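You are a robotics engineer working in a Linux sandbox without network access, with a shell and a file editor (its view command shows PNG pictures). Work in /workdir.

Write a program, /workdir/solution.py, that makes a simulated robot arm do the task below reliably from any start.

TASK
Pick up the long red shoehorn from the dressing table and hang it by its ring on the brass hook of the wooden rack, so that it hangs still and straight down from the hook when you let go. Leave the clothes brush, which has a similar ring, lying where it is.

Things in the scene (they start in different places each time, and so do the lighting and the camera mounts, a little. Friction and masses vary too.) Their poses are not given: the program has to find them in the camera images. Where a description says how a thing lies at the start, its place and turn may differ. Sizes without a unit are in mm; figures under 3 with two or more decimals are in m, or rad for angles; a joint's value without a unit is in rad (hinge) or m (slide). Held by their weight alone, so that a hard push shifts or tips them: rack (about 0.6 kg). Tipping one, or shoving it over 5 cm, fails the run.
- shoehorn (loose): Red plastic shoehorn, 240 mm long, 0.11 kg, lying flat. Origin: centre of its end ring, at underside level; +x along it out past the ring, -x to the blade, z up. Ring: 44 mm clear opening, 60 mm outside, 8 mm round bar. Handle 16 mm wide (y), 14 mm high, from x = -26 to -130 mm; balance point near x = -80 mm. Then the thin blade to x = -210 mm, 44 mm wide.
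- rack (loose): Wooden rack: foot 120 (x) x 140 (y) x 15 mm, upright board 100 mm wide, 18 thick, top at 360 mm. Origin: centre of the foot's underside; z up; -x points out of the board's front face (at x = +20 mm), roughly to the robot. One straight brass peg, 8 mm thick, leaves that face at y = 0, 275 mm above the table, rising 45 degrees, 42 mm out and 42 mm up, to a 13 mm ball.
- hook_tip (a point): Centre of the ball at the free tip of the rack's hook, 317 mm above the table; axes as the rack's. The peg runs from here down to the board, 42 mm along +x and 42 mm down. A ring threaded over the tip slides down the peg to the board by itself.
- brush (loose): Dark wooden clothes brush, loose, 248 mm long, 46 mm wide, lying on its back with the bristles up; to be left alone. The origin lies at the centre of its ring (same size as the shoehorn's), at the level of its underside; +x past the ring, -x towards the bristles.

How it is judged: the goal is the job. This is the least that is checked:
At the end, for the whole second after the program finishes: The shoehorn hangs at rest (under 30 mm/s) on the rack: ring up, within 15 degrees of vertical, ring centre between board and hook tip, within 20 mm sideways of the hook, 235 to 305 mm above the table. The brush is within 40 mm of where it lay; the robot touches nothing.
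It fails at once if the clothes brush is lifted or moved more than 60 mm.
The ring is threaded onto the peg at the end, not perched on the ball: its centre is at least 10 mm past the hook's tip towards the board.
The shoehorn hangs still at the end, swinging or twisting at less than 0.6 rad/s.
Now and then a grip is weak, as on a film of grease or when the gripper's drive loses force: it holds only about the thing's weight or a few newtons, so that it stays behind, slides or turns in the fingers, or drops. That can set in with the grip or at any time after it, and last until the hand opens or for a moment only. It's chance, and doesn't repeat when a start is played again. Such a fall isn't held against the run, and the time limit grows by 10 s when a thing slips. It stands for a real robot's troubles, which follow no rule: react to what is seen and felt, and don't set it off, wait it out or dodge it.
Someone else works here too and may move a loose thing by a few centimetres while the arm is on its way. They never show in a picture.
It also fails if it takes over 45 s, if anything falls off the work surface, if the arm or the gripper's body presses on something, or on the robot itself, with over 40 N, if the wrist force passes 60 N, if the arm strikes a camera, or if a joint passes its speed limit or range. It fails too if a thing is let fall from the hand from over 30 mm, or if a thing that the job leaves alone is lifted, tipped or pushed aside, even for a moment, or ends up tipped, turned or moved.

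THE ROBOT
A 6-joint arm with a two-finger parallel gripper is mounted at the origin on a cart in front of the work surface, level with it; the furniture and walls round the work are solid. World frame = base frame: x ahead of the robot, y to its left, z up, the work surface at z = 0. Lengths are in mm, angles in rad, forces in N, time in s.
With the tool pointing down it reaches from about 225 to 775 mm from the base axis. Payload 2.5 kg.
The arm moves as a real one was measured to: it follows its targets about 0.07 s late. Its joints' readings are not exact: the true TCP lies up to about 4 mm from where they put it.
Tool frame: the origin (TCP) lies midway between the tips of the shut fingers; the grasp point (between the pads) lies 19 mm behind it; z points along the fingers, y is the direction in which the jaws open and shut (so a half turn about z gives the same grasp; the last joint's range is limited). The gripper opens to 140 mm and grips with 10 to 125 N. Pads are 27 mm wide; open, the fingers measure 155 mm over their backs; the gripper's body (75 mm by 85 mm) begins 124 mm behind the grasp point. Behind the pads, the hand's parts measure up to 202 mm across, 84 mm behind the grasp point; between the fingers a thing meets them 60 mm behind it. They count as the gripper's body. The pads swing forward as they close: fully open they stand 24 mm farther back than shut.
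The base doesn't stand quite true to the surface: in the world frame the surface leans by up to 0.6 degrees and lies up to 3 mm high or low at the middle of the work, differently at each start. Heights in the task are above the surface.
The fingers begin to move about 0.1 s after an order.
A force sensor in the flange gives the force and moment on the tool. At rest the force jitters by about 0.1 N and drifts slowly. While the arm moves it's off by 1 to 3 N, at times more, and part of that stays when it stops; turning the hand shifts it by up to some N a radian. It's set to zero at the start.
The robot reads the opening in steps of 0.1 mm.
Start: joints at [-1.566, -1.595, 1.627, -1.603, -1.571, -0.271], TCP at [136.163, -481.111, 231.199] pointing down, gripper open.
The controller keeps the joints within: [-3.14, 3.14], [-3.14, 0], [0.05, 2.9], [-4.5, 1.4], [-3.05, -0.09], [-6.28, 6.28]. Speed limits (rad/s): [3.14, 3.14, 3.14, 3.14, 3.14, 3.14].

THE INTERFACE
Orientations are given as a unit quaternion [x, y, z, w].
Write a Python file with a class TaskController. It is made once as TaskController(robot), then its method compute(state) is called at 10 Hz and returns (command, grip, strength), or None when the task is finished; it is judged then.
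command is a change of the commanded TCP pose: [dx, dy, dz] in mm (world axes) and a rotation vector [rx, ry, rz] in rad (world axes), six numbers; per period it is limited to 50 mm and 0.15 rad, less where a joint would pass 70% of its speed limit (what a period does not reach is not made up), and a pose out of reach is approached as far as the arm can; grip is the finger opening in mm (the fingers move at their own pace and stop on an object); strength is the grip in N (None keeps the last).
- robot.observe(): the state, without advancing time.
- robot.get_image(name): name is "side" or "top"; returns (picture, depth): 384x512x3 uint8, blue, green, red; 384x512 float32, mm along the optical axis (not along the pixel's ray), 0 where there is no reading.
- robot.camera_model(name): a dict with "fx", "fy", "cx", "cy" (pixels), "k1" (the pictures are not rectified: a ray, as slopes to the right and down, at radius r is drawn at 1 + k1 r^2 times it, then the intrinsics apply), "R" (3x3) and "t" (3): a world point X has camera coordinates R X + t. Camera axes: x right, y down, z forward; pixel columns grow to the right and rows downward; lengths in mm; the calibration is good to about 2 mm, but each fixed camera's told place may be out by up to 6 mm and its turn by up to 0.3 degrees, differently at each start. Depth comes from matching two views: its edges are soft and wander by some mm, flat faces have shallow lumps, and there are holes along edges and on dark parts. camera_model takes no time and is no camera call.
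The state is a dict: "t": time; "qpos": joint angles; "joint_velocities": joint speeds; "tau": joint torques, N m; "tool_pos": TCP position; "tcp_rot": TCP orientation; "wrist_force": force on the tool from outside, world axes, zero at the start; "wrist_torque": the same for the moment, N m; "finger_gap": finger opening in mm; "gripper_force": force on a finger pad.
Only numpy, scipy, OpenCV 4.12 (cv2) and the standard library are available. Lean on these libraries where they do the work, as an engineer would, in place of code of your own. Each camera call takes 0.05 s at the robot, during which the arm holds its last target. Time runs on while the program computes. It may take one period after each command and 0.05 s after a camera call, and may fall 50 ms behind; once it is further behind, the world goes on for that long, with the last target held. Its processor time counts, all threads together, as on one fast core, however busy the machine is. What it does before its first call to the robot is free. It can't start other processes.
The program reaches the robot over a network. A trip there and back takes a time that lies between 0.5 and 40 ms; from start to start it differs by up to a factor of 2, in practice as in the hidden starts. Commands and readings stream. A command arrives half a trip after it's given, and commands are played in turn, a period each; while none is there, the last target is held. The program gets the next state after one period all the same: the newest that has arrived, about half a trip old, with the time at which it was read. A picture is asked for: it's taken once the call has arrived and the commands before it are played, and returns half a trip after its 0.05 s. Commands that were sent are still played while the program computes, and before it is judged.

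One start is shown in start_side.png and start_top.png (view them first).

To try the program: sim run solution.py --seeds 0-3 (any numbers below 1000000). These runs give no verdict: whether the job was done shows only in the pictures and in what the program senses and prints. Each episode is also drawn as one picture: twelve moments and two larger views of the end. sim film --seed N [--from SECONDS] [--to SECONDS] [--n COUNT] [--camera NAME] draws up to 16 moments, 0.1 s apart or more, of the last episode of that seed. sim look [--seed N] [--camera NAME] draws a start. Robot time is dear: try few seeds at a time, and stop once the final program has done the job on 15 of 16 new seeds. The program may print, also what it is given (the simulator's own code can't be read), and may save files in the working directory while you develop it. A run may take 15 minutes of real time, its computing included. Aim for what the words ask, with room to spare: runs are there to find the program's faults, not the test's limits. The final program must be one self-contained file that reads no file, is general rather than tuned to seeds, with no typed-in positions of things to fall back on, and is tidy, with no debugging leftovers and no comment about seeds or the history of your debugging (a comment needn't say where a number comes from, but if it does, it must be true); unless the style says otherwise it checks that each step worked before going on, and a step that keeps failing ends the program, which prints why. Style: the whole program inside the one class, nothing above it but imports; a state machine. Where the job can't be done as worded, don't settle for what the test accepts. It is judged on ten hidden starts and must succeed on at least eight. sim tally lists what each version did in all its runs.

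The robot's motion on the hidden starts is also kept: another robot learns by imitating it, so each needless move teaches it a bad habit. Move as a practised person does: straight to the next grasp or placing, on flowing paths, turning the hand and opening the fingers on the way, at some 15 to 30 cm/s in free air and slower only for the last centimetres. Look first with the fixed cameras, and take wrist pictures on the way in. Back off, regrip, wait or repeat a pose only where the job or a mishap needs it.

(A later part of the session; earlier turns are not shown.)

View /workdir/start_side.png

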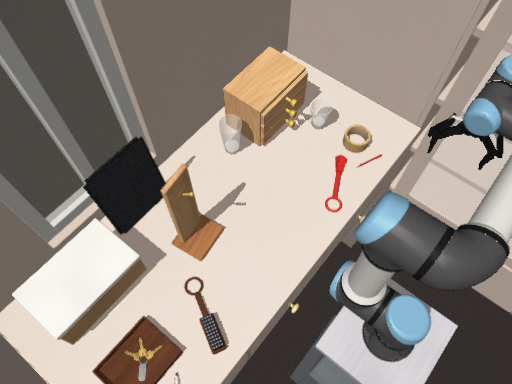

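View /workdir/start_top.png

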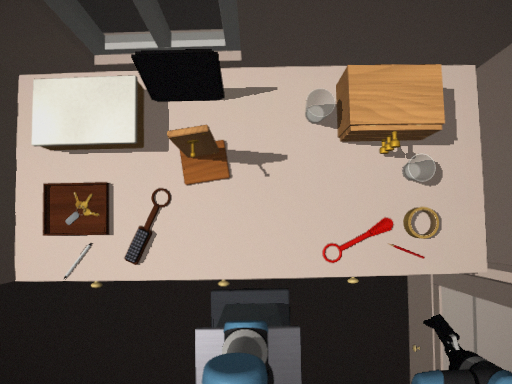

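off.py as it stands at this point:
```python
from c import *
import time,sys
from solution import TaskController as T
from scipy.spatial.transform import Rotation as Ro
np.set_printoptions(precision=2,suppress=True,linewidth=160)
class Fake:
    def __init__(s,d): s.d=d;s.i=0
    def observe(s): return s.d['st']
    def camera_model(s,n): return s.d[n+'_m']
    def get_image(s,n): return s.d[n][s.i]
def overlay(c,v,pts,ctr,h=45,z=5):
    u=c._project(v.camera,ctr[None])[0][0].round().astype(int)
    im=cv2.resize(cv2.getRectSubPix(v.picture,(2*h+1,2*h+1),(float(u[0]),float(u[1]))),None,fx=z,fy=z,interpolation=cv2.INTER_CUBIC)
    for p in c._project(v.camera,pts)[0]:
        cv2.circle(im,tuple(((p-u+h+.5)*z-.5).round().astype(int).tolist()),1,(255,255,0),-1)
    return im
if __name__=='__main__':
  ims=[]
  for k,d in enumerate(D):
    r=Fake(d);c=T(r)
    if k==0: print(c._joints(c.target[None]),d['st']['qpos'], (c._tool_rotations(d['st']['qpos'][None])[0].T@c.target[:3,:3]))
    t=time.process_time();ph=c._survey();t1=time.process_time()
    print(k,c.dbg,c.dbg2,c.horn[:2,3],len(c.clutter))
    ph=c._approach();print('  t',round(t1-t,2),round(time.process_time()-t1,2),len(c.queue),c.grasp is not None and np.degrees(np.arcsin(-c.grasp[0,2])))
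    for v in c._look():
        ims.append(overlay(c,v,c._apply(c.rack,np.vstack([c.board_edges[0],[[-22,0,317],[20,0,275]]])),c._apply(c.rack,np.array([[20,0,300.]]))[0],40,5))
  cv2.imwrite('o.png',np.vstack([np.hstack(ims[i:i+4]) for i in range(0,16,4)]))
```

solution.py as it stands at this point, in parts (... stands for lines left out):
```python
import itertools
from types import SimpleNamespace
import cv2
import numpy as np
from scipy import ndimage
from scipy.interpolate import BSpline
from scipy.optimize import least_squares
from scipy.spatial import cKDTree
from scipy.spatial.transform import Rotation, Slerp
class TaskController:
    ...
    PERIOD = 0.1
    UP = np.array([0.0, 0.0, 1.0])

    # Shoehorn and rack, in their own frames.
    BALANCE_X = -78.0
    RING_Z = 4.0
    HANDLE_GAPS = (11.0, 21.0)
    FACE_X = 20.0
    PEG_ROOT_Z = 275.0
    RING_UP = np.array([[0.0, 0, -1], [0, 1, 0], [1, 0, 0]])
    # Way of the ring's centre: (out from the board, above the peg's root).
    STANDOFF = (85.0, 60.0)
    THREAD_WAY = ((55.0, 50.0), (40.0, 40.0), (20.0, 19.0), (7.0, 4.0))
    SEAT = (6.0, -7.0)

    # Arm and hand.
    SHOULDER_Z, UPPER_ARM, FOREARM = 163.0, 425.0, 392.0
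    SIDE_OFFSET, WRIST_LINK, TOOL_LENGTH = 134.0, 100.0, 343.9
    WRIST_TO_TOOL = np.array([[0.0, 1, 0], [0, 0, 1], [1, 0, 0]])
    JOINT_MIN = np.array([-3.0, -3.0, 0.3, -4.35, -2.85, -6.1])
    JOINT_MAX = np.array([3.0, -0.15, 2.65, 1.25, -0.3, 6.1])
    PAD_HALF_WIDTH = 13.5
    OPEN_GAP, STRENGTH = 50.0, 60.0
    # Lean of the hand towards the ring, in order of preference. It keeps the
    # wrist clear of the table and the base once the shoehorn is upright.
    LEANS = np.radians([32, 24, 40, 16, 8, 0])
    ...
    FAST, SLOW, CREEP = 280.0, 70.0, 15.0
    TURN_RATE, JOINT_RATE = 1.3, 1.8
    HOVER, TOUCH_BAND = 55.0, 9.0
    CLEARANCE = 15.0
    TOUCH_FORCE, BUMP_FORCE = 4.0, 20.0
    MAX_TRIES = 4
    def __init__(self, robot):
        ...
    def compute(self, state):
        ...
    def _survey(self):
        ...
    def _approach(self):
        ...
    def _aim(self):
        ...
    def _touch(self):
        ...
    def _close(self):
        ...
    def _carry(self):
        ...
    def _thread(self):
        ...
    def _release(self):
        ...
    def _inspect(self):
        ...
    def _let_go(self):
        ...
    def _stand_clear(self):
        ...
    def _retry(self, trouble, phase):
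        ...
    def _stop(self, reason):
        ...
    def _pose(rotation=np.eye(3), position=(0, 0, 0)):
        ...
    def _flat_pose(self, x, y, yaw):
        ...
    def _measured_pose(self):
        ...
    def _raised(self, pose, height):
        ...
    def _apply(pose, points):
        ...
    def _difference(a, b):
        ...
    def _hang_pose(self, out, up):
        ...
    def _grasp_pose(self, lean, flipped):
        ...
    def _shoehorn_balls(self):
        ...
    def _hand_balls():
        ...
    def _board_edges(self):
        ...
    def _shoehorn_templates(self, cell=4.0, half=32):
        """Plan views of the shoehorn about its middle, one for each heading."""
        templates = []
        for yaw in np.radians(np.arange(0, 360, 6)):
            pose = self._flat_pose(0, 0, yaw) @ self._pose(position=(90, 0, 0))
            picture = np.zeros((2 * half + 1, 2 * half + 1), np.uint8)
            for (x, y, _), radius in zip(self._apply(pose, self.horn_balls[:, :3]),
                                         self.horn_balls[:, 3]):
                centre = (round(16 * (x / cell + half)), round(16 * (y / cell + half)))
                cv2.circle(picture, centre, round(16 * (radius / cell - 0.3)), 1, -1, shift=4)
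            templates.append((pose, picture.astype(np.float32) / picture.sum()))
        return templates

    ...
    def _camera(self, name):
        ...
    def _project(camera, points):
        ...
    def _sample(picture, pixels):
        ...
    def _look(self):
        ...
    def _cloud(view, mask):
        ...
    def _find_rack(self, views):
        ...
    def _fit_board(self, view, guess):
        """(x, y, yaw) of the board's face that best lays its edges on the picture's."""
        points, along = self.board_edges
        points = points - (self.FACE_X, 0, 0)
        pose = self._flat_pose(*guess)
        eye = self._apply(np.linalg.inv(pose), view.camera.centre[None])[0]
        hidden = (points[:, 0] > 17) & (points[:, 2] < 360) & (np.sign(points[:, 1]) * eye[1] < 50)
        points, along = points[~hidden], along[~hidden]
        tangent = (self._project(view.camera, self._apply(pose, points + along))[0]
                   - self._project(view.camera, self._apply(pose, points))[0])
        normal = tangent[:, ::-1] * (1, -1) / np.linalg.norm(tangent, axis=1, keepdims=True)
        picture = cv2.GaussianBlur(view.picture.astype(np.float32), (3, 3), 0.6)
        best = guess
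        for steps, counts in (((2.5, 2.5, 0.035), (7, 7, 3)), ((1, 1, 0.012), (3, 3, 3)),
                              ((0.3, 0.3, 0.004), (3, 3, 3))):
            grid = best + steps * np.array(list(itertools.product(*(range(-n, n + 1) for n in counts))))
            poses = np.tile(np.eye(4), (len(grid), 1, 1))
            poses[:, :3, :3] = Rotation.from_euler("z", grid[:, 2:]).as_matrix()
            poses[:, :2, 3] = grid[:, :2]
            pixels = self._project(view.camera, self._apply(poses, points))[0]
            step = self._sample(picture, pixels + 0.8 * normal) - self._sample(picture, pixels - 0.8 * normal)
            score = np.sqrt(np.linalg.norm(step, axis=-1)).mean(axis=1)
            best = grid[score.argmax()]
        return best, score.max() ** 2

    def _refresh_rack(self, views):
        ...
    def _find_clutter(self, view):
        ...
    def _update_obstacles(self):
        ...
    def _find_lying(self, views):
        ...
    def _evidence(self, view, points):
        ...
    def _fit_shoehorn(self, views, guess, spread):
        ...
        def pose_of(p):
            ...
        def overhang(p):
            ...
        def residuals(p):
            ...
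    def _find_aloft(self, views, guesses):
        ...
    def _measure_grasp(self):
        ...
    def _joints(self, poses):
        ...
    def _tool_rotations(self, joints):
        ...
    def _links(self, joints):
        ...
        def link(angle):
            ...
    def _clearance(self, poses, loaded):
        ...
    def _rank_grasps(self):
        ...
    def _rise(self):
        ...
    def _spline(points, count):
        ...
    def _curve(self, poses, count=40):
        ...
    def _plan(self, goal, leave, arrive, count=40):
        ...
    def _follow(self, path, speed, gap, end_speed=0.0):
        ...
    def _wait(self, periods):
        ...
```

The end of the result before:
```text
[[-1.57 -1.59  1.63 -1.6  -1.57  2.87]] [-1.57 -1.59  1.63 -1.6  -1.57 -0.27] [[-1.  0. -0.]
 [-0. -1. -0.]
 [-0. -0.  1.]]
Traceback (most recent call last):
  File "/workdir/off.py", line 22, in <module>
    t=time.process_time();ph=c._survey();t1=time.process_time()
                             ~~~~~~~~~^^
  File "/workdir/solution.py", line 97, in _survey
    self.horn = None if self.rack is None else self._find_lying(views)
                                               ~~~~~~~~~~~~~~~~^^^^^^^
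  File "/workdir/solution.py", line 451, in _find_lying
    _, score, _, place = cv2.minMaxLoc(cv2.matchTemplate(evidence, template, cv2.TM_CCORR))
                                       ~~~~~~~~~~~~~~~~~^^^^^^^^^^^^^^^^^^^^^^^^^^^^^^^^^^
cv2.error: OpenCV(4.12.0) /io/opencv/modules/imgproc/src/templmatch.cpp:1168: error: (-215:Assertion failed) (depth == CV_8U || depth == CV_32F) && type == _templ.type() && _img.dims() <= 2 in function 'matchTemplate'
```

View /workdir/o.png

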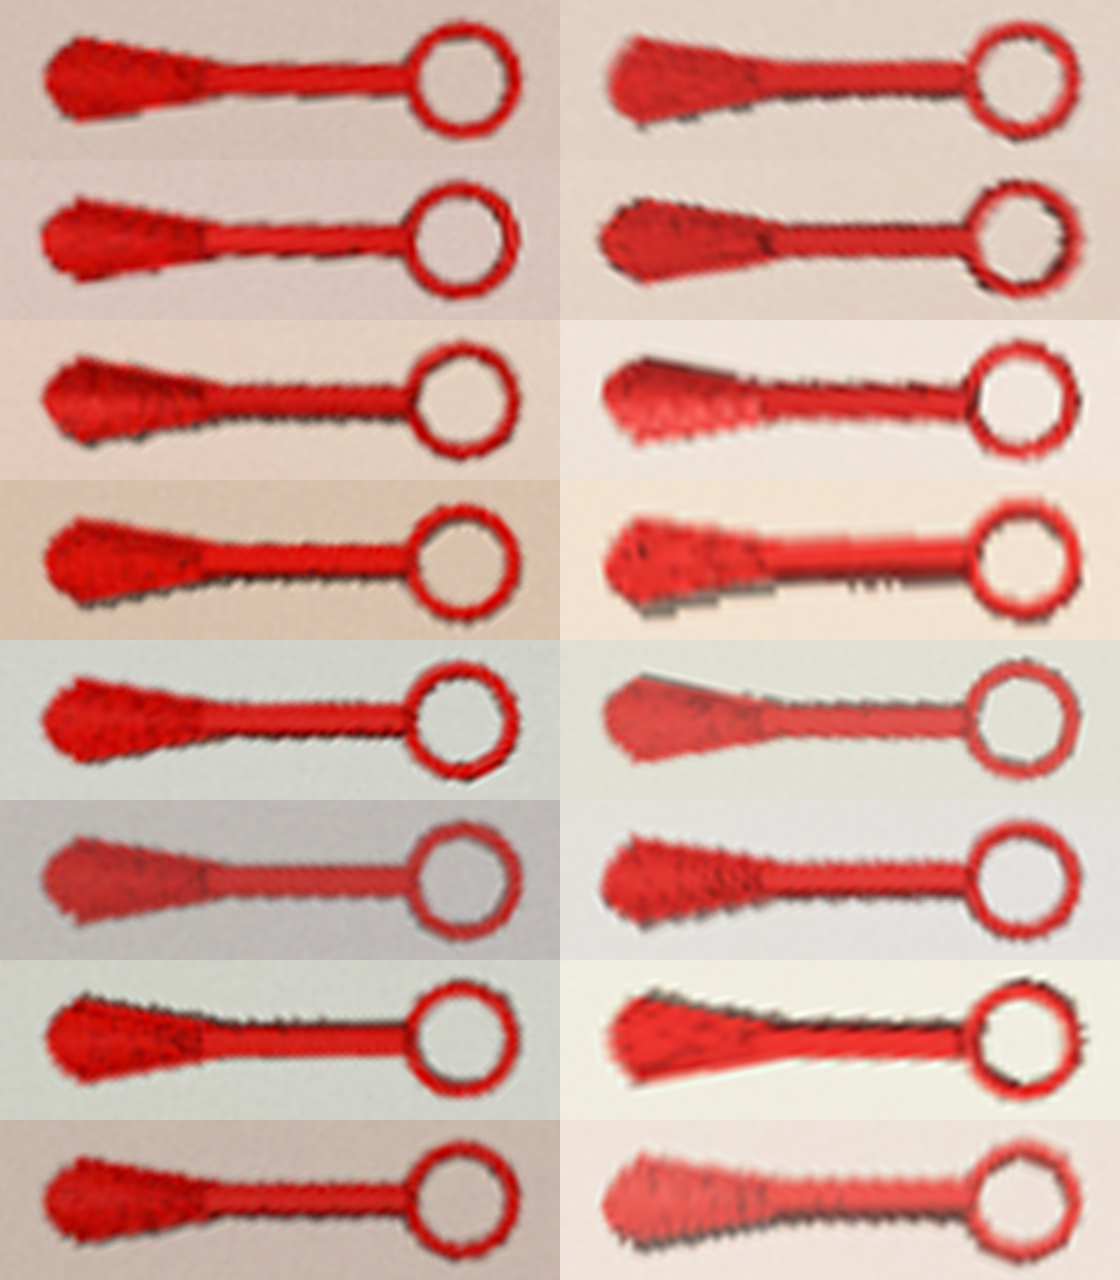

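```bash
cd /workdir; sed -i 's/picture.astype(np.float32) \/ picture.sum()/np.float32(picture \/ picture.sum())/; s/\[\[0.0, 1, 0\], \[0, 0, 1\], \[1, 0, 0\]\]/[[0.0, -1, 0], [0, 0, 1], [-1, 0, 0]]/' solution.py; OMP_NUM_THREADS=1 python3 off.py
```

View /workdir/o.png

```text
[[-1.57 -1.59  1.63 -1.6  -1.57 -0.27]] [-1.57 -1.59  1.63 -1.6  -1.57 -0.27] [[ 1. -0.  0.]
 [ 0.  1.  0.]
 [-0. -0.  1.]]
0 (array([734.52,  17.32,  -0.17]), (array([738.52,  14.12,  -0.25]), array([726.02,  24.22,  -0.25])), (np.float32(93.52573), np.float32(66.89777))) (0.6990259289741516, (np.float64(0.9958762886597938), [np.float64(1.0), np.float64(0.948051948051948)], [np.float64(0.0), np.float64(0.0)])) [576.92 -26.12] 20237
  t 0.16 0.01 31 32.0
1 (array([721.77,  21.42,   0.08]), (array([720.27,  22.12,   0.04]), array([719.97,  30.72,   0.01])), (np.float32(91.0235), np.float32(71.57985))) (0.7308736443519592, (np.float64(0.9979674796747967), [np.float64(0.9935064935064936), np.float64(0.9805194805194806)], [np.float64(0.0), np.float64(0.0)])) [ 418.27 -328.69] 19485
  t 0.14 0.01 20 32.0
2 (array([724.86,  62.32,  -0.23]), (array([723.06,  56.62,  -0.21]), array([722.76,  68.02,  -0.21])), (np.float32(100.58062), np.float32(73.737076))) (0.6336082220077515, (np.float64(0.9958932238193019), [np.float64(0.9935064935064936), np.float64(0.9805194805194806)], [np.float64(0.0), np.float64(0.0)])) [ 372.46 -208.54] 18810
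  t 0.14 0.01 24 32.0
3 (array([583.55,  55.06,   0.21]), (array([579.55,  62.86,   0.22]), array([581.05,  54.36,   0.26])), (np.float32(79.128784), np.float32(70.80715))) (0.6403254270553589, (np.float64(0.9968553459119497), [np.float64(0.987012987012987), np.float64(0.9805194805194806)], [np.float64(0.0), np.float64(0.0)])) [ 535.73 -322.76] 18411
  t 0.15 0.01 22 32.0
4 (array([616.89, -29.63,   0.04]), (array([611.59, -27.53,   0.  ]), array([613.39, -27.93,   0.04])), (np.float32(87.89084), np.float32(64.567154))) (0.5441531538963318, (np.float64(0.9964539007092199), [np.float64(1.0), np.float64(0.9805194805194806)], [np.float64(0.0), np.float64(0.0)])) [375.62 254.72] 19387
  t 0.16 0.01 36 32.0
5 (array([640.04,  11.93,  -0.2 ]), (array([638.84,   6.93,  -0.2 ]), array([641.54,  15.43,  -0.22])), (np.float32(77.27771), np.float32(69.932556))) (0.6524295210838318, (np.float64(0.9979959919839679), [np.float64(0.9805194805194806), np.float64(0.9805194805194806)], [np.float64(0.0), np.float64(0.0)])) [511.28 173.22] 19820
  t 0.16 0.02 32 32.0
6 (array([633.32, 119.65,  -0.11]), (array([631.52, 119.75,  -0.17]), array([631.42, 124.65,  -0.15])), (np.float32(73.85401), np.float32(88.32715))) (0.6075032949447632, (np.float64(1.0), [np.float64(0.974025974025974), np.float64(0.9935064935064936)], [np.float64(0.006493506493506494), np.float64(0.0)])) [ 474.78 -299.44] 20769
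  t 0.16 0.02 22 32.0
7 (array([637.82, -81.4 ,  -0.14]), (array([637.12, -82.1 ,  -0.13]), array([634.72, -78.9 ,  -0.12])), (np.float32(87.63666), np.float32(63.753754))) (0.7262360453605652, (np.float64(1.0), [np.float64(1.0), np.float64(1.0)], [np.float64(0.0), np.float64(0.0)])) [ 600.9  -246.08] 19178
0.0 s: giving up: no free way to a grasp of the shoehorn
  t 0.14 0.01 0 False
```

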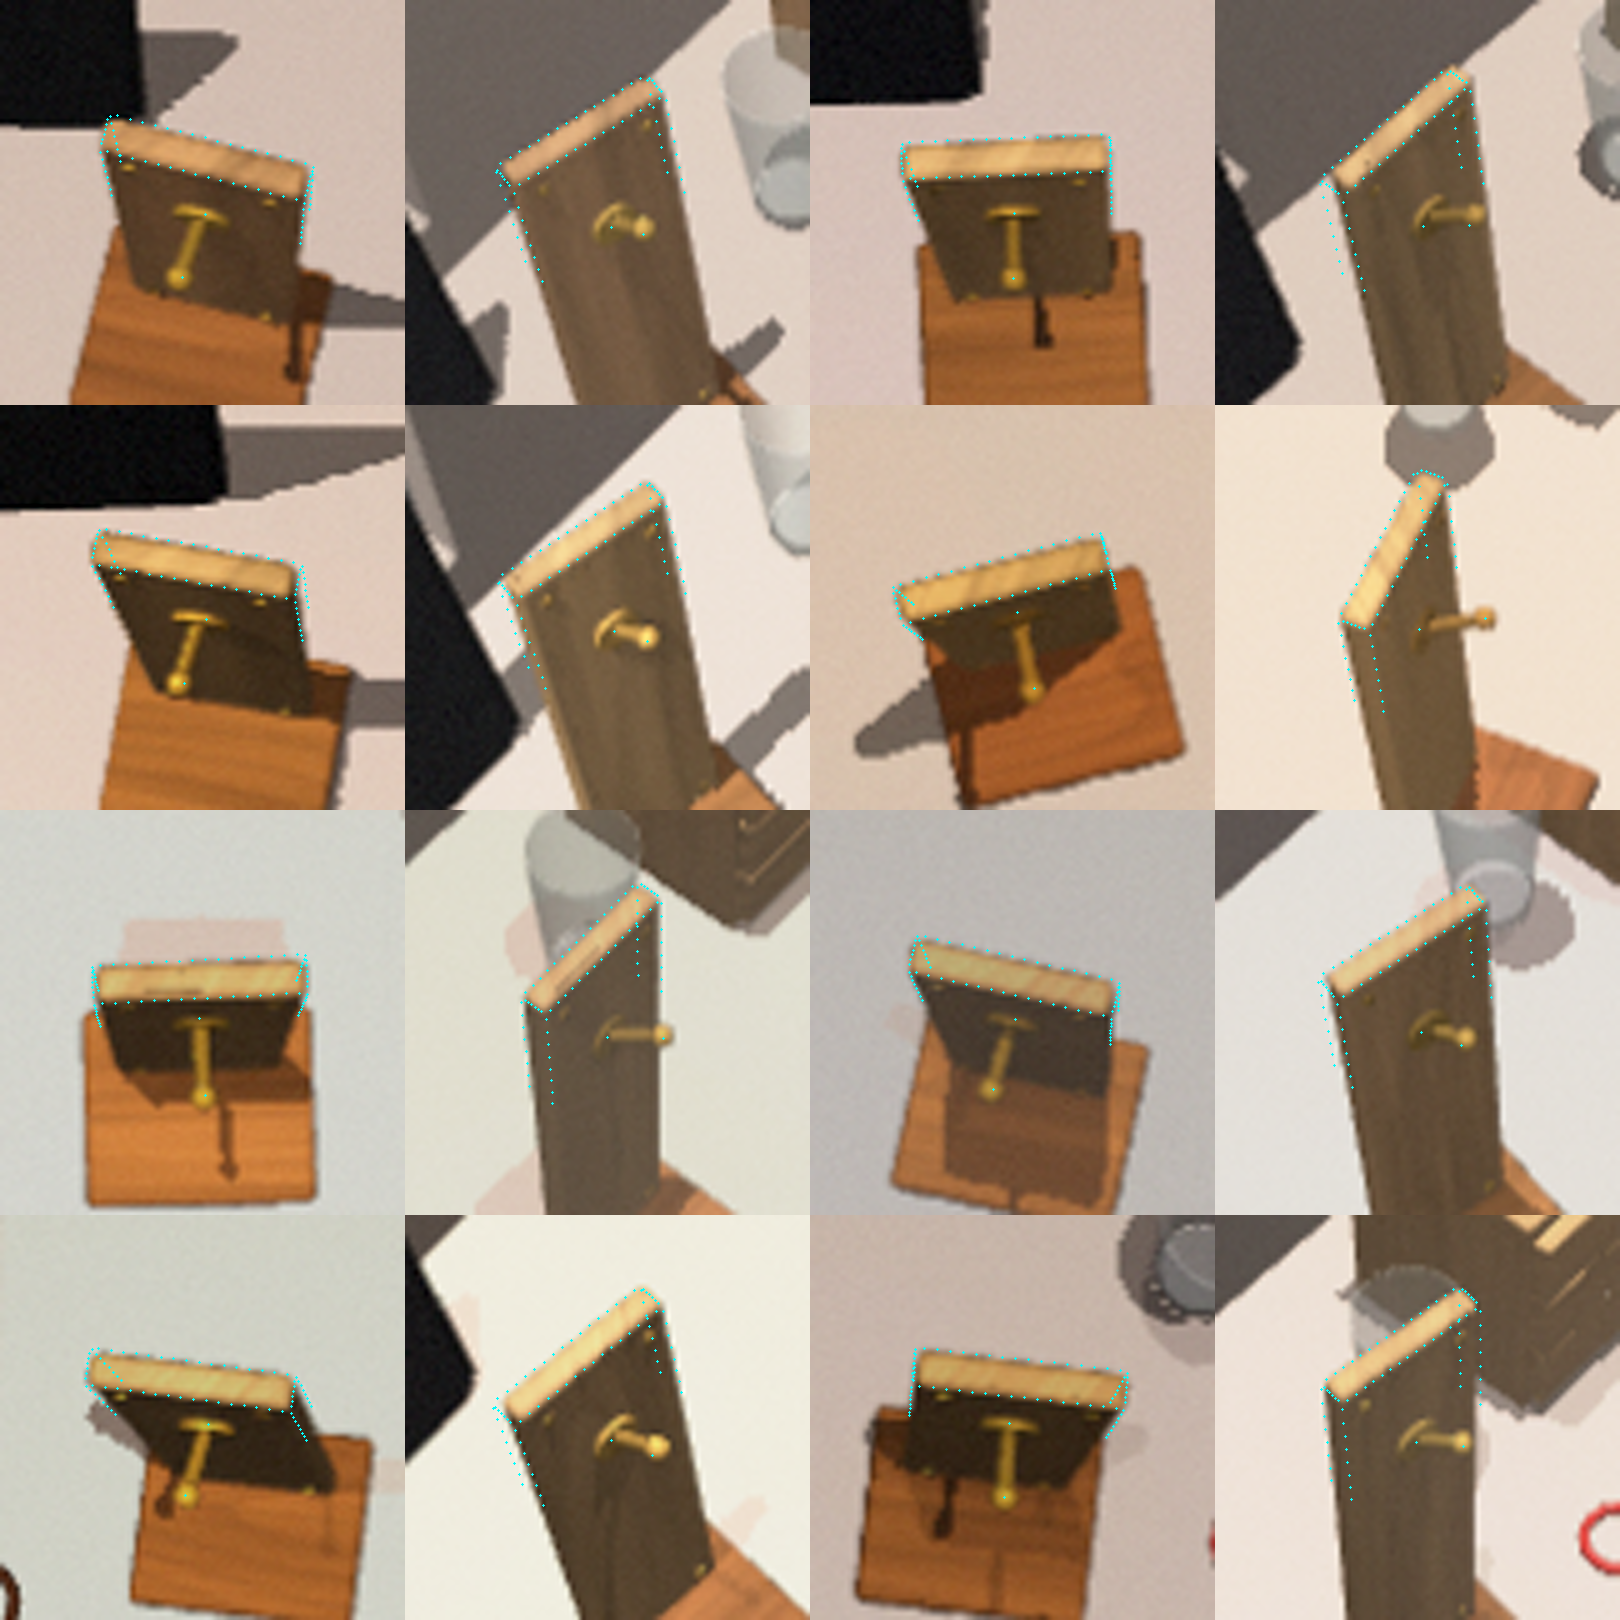

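```bash
cd /workdir; python3 - <<'E'
s=open('solution.py').read()
s=s.replace("""        picture = cv2.GaussianBlur(view.picture.astype""","""        # The outline of the ball: offsets in pixels about its centre.
        angles = np.linspace(0, 2 * np.pi, 20, endpoint=False)
        rim = np.c_[np.cos(angles), np.sin(angles)]
        ball = np.array([[-self.PEG_RISE, 0, self.PEG_ROOT_Z + self.PEG_RISE]])
        radius = 6.5 * view.camera.focal / self._project(view.camera, self._apply(pose, ball))[1]
        offset = np.vstack([0 * normal, radius * rim])
        points, normal = np.vstack([points, ball.repeat(len(rim), 0)]), np.vstack([normal, rim])
        picture = cv2.GaussianBlur(view.picture.astype""")
s=s.replace("self._apply(poses, points))[0]\n","self._apply(poses, points))[0] + offset\n")
s=s.replace("    PEG_ROOT_Z = 275.0\n","    PEG_ROOT_Z, PEG_RISE = 275.0, 42.0\n")
open('solution.py','w').write(s)
E
OMP_NUM_THREADS=1 python3 off.py | cut -c1-150; cat > t.py <<'E'
from off import *
for k in range(8):
  c=T(Fake(D[k]));c._survey();c._update_obstacles();print(k)
  for lean in c.LEANS:
    g=c._grasp_pose(lean,False)
    poses=np.array([c.horn,c._raised(c.horn,55),c._hang_pose(*c.STANDOFF),c._hang_pose(*c.SEAT)])@g
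    print(' ',round(np.degrees(lean)),c._clearance(poses,False),c._joints(poses)[[0,2]].ravel())
P=c.clutter;im=np.zeros((120,160),'uint8')
for x,y,z in P:
  i,j=int(110-x/10),int(80-y/10)
  if 0<=i<120 and 0<=j<160: im[i,j]=max(im[i,j],min(255,40+z*.6))
cv2.imwrite('o2.png',cv2.resize(cv2.applyColorMap(im,cv2.COLORMAP_TURBO),None,fx=5,fy=5,interpolation=0))
E
python3 t.py
```

View /workdir/o2.png

```text
[[-1.57 -1.59  1.63 -1.6  -1.57 -0.27]] [-1.57 -1.59  1.63 -1.6  -1.57 -0.27] [[ 1. -0.  0.]
 [ 0.  1.  0.]
 [-0. -0.  1.]]
0 (array([734.52,  17.32,  -0.17]), (array([738.52,  14.52,  -0.27]), array([727.02,  23.02,  -0.23])), (np.float32(83.65336), np.float32(60.98772))) 
  t 0.17 0.02 31 32.0
1 (array([721.77,  21.42,   0.08]), (array([720.57,  22.12,   0.04]), array([720.27,  24.52,   0.09])), (np.float32(80.65351), np.float32(69.13059))) 
  t 0.15 0.01 20 32.0
2 (array([724.86,  62.32,  -0.23]), (array([723.36,  57.32,  -0.23]), array([723.56,  67.32,  -0.21])), (np.float32(89.0674), np.float32(76.890274))) 
  t 0.17 0.01 24 32.0
3 (array([583.55,  55.06,   0.21]), (array([579.55,  62.86,   0.21]), array([580.75,  54.76,   0.26])), (np.float32(67.90835), np.float32(73.77552))) 
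  t 0.17 0.01 22 32.0
4 (array([616.89, -29.63,   0.04]), (array([611.59, -27.53,   0.  ]), array([613.99, -28.23,   0.06])), (np.float32(73.82615), np.float32(66.90506))) 
  t 0.17 0.01 36 32.0
5 (array([640.04,  11.93,  -0.2 ]), (array([638.74,   7.23,  -0.2 ]), array([641.84,  12.33,  -0.18])), (np.float32(66.77284), np.float32(61.71616))) 
  t 0.17 0.01 32 32.0
6 (array([633.32, 119.65,  -0.11]), (array([631.52, 119.95,  -0.17]), array([631.82, 122.85,  -0.11])), (np.float32(68.838844), np.float32(84.51481)))
  t 0.18 0.02 22 32.0
7 (array([637.82, -81.4 ,  -0.14]), (array([637.12, -82.4 ,  -0.13]), array([635.02, -79.6 ,  -0.09])), (np.float32(76.44622), np.float32(64.73499))) 
0.0 s: giving up: no free way to a grasp of the shoehorn
  t 0.17 0.01 0 False
0
  32 [50.59 70.19 78.63  7.49] [-0.12 -1.16  1.91 -2.46 -2.11 -1.83 -0.06 -1.58  2.25 -3.25 -1.73  0.1 ]
  24 [58.78 73.63 79.68  6.21] [-0.2  -1.2   1.89 -2.39 -1.97 -1.9  -0.05 -1.49  2.33 -3.56 -1.75  0.08]
  40 [42.16 68.62 77.35  7.62] [-0.05 -1.11  1.92 -2.51 -2.26 -1.77 -0.07 -1.63  2.15 -2.96 -1.71  0.11]
  16 [ 64.48 170.85  80.34   4.87] [-0.27 -1.21  1.86 -2.32 -1.83 -1.96 -0.04 -1.35  2.38 -3.88 -1.77  0.06]
  8 [ 69.42 173.8   80.64   3.46] [-0.35 -1.21  1.82 -2.24 -1.7  -2.03 -0.03 -1.19  2.38 -4.19 -1.78  0.03]
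  0 [ 72.75 173.54   -inf   -inf] [-0.42 -1.2   1.78 -2.15 -1.57 -2.1  -0.03 -1.02  2.35 -4.48 -1.79  0.  ]
1
  32 [100.58 155.58  78.63   7.49] [-1.   -1.17  1.73 -1.61 -1.33  0.4  -0.41 -1.7   2.36 -3.18 -1.17 -0.27]
  24 [109.72 164.72  79.68   6.21] [-0.97 -1.26  1.83 -1.77 -1.38  0.46 -0.44 -1.61  2.45 -3.51 -1.11 -0.22]
  40 [ 88.58 143.58  77.35   7.62] [-1.03 -1.07  1.62 -1.46 -1.3   0.34 -0.37 -1.74  2.24 -2.89 -1.24 -0.29]
  16 [115.83 170.83  80.34   4.87] [-0.92 -1.35  1.94 -1.92 -1.43  0.52 -0.47 -1.46  2.51 -3.88 -1.06 -0.16]
  8 [118.77 173.77  79.85   3.46] [-0.87 -1.42  2.03 -2.07 -1.49  0.59 -0.48 -1.26  2.52 -4.25 -1.03 -0.09]
  0 [118.5 173.5  -inf  -inf] [-0.81 -1.47  2.13 -2.23 -1.57  0.65 -0.49 -1.05  2.49 -4.58 -1.02  0.  ]
2
  32 [100.59 155.59  78.63   7.49] [-1.07 -1.58  2.41 -2.4  -1.01  1.58  0.03 -1.58  2.26 -3.24 -1.78  0.13]
  24 [109.76 164.76  79.68   6.21] [-0.96 -1.58  2.35 -2.39 -1.15  1.71  0.05 -1.49  2.33 -3.55 -1.81  0.11]
  40 [ 88.55 143.55  77.35   7.62] [-1.18 -1.56  2.46 -2.38 -0.88  1.43  0.01 -1.63  2.15 -2.95 -1.75  0.15]
  16 [115.89 170.89  80.34   4.87] [-0.84 -1.55  2.27 -2.36 -1.3   1.82  0.06 -1.35  2.38 -3.88 -1.84  0.08]
  8 [118.86 173.86  80.64   3.46] [-0.73 -1.51  2.19 -2.3  -1.44  1.92  0.07 -1.19  2.38 -4.19 -1.85  0.04]
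  0 [118.62 173.62   -inf   -inf] [-0.63 -1.45  2.1  -2.23 -1.57  2.02  0.07 -1.02  2.35 -4.47 -1.86  0.  ]
3
  32 [48.66 75.37 78.63  7.49] [-0.61 -1.02  1.58 -1.94 -2.11 -1.22 -0.83 -2.33  2.6  -2.5  -0.74 -0.76]
  24 [50.69 77.43  -inf  -inf] [-0.68 -1.08  1.64 -2.02 -1.99 -1.31 -0.95 -2.37  2.73 -2.63 -0.56 -0.79]
  40 [48.4  72.98 77.35  7.62] [-0.55 -0.96  1.52 -1.84 -2.22 -1.11 -0.7  -2.26  2.47 -2.39 -0.9  -0.72]
  16 [54.31 79.11  -inf  -inf] [-0.75 -1.13  1.69 -2.08 -1.85 -1.4  -1.06 -2.32  2.87 -2.88 -0.39 -0.78]
  8 [59.25 79.88  -inf  -inf] [-0.82 -1.17  1.73 -2.12 -1.72 -1.48 -1.13 -1.74  2.99 -3.79 -0.25 -0.59]
  0 [65.21 80.58  -inf  -inf] [-0.91 -1.2   1.77 -2.14 -1.58 -1.56 -1.15 -0.95  2.89 -5.08 -0.19  0.  ]
4
  32 [100.58 155.58  78.63   7.49] [ 0.25 -1.45  2.49 -3.15 -1.45  2.95 -0.77 -2.14  2.58 -2.85 -0.92 -0.5 ]
  24 [109.74 164.74   -inf   6.21] [ 0.27 -1.47  2.36 -2.87 -1.49  2.96 -0.86 -2.08  2.71 -3.16 -0.78 -0.46]
  40 [44.03 70.35 77.35  7.62] [ 0.22 -1.37  2.6  -3.48 -1.41  2.95 -0.68 -2.12  2.44 -2.63 -1.05 -0.51]
  16 [115.87 170.87   -inf   4.87] [ 0.29 -1.44  2.22 -2.63 -1.52  2.97 -0.93 -1.86  2.82 -3.64 -0.66 -0.38]
  8 [118.83 173.83   -inf   -inf] [ 0.31 -1.39  2.08 -2.4  -1.55  2.98 -0.98 -1.43  2.87 -4.33 -0.58 -0.22]
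  0 [118.57 173.57   -inf   -inf] [ 0.33 -1.31  1.93 -2.19 -1.57  3.   -0.99 -1.02  2.81 -4.93 -0.55  0.  ]
5
  32 [50.85 74.73 78.63  7.49] [ 0.22 -1.15  1.74 -1.79 -2.01 -0.84 -0.2  -1.88  2.49 -3.19 -1.56 -0.  ]
  24 [52.62 74.67 79.68  6.21] [ 0.15 -1.24  1.84 -1.92 -1.92 -0.94 -0.2  -1.77  2.59 -3.54 -1.56 -0.  ]
  40 [48.98 74.62 77.35  7.62] [ 0.27 -1.06  1.64 -1.65 -2.09 -0.74 -0.2  -1.92  2.37 -2.89 -1.56 -0.01]
  16 [53.51 74.21  -inf  4.87] [ 0.08 -1.32  1.93 -2.04 -1.81 -1.04 -0.2  -1.58  2.66 -3.94 -1.56 -0.  ]
  8 [53.91 73.58  -inf  -inf] [-0.   -1.39  2.02 -2.14 -1.7  -1.14 -0.2  -1.33  2.68 -4.36 -1.56 -0.  ]
  0 [54.35 72.82  -inf  -inf] [-0.09 -1.45  2.1  -2.23 -1.57 -1.23 -0.2  -1.07  2.65 -4.73 -1.56  0.  ]
6
  32 [100.58 155.58  78.63   7.49] [-0.81 -1.24  2.19 -3.07 -1.56  3.13  0.15 -1.79  2.43 -3.2  -1.81  0.16]
  24 [109.71 164.71  79.68   6.21] [-0.8  -1.25  2.06 -2.8  -1.57  3.13  0.17 -1.67  2.51 -3.54 -1.85  0.13]
  40 [ 88.58 143.58  77.35   7.62] [-0.81 -1.19  2.29 -3.36 -1.56  3.13  0.13 -1.84  2.32 -2.9  -1.77  0.17]
  16 [115.81 170.81  74.9    4.87] [-0.8  -1.22  1.92 -2.55 -1.57  3.13  0.19 -1.5   2.57 -3.92 -1.89  0.09]
  8 [118.74 173.74  61.79   -inf] [-0.8  -1.17  1.77 -2.32 -1.57  3.13  0.2  -1.28  2.58 -4.29 -1.91  0.05]
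  0 [118.45 173.45   -inf   -inf] [-0.8  -1.09  1.61 -2.09 -1.57  3.13  0.2  -1.06  2.54 -4.62 -1.91  0.  ]
7
  32 [-12.22  -1.02  78.63   7.49] [-0.49 -0.91  1.33 -1.59 -1.97 -0.74 -0.69 -1.99  2.53 -3.05 -1.09 -0.33]
  24 [21.98 33.01  -inf  6.21] [-0.54 -1.01  1.46 -1.75 -1.89 -0.82 -0.75 -1.9   2.65 -3.39 -1.   -0.29]
  40 [-26.32 -21.2   77.35   7.62] [-0.45 -0.81  1.19 -1.41 -2.04 -0.65 -0.63 -2.    2.4  -2.78 -1.18 -0.35]
  16 [ 70.52 170.86   -inf   4.87] [-0.59 -1.09  1.59 -1.9  -1.79 -0.9  -0.8  -1.69  2.74 -3.84 -0.92 -0.22]
  8 [ 71.   173.82   -inf   -inf] [-0.65 -1.17  1.71 -2.03 -1.69 -0.98 -0.83 -1.37  2.77 -4.36 -0.86 -0.12]
  0 [ 72.08 173.56   -inf   -inf] [-0.72 -1.23  1.82 -2.16 -1.57 -1.05 -0.83 -1.06  2.73 -4.82 -0.85  0.  ]
```

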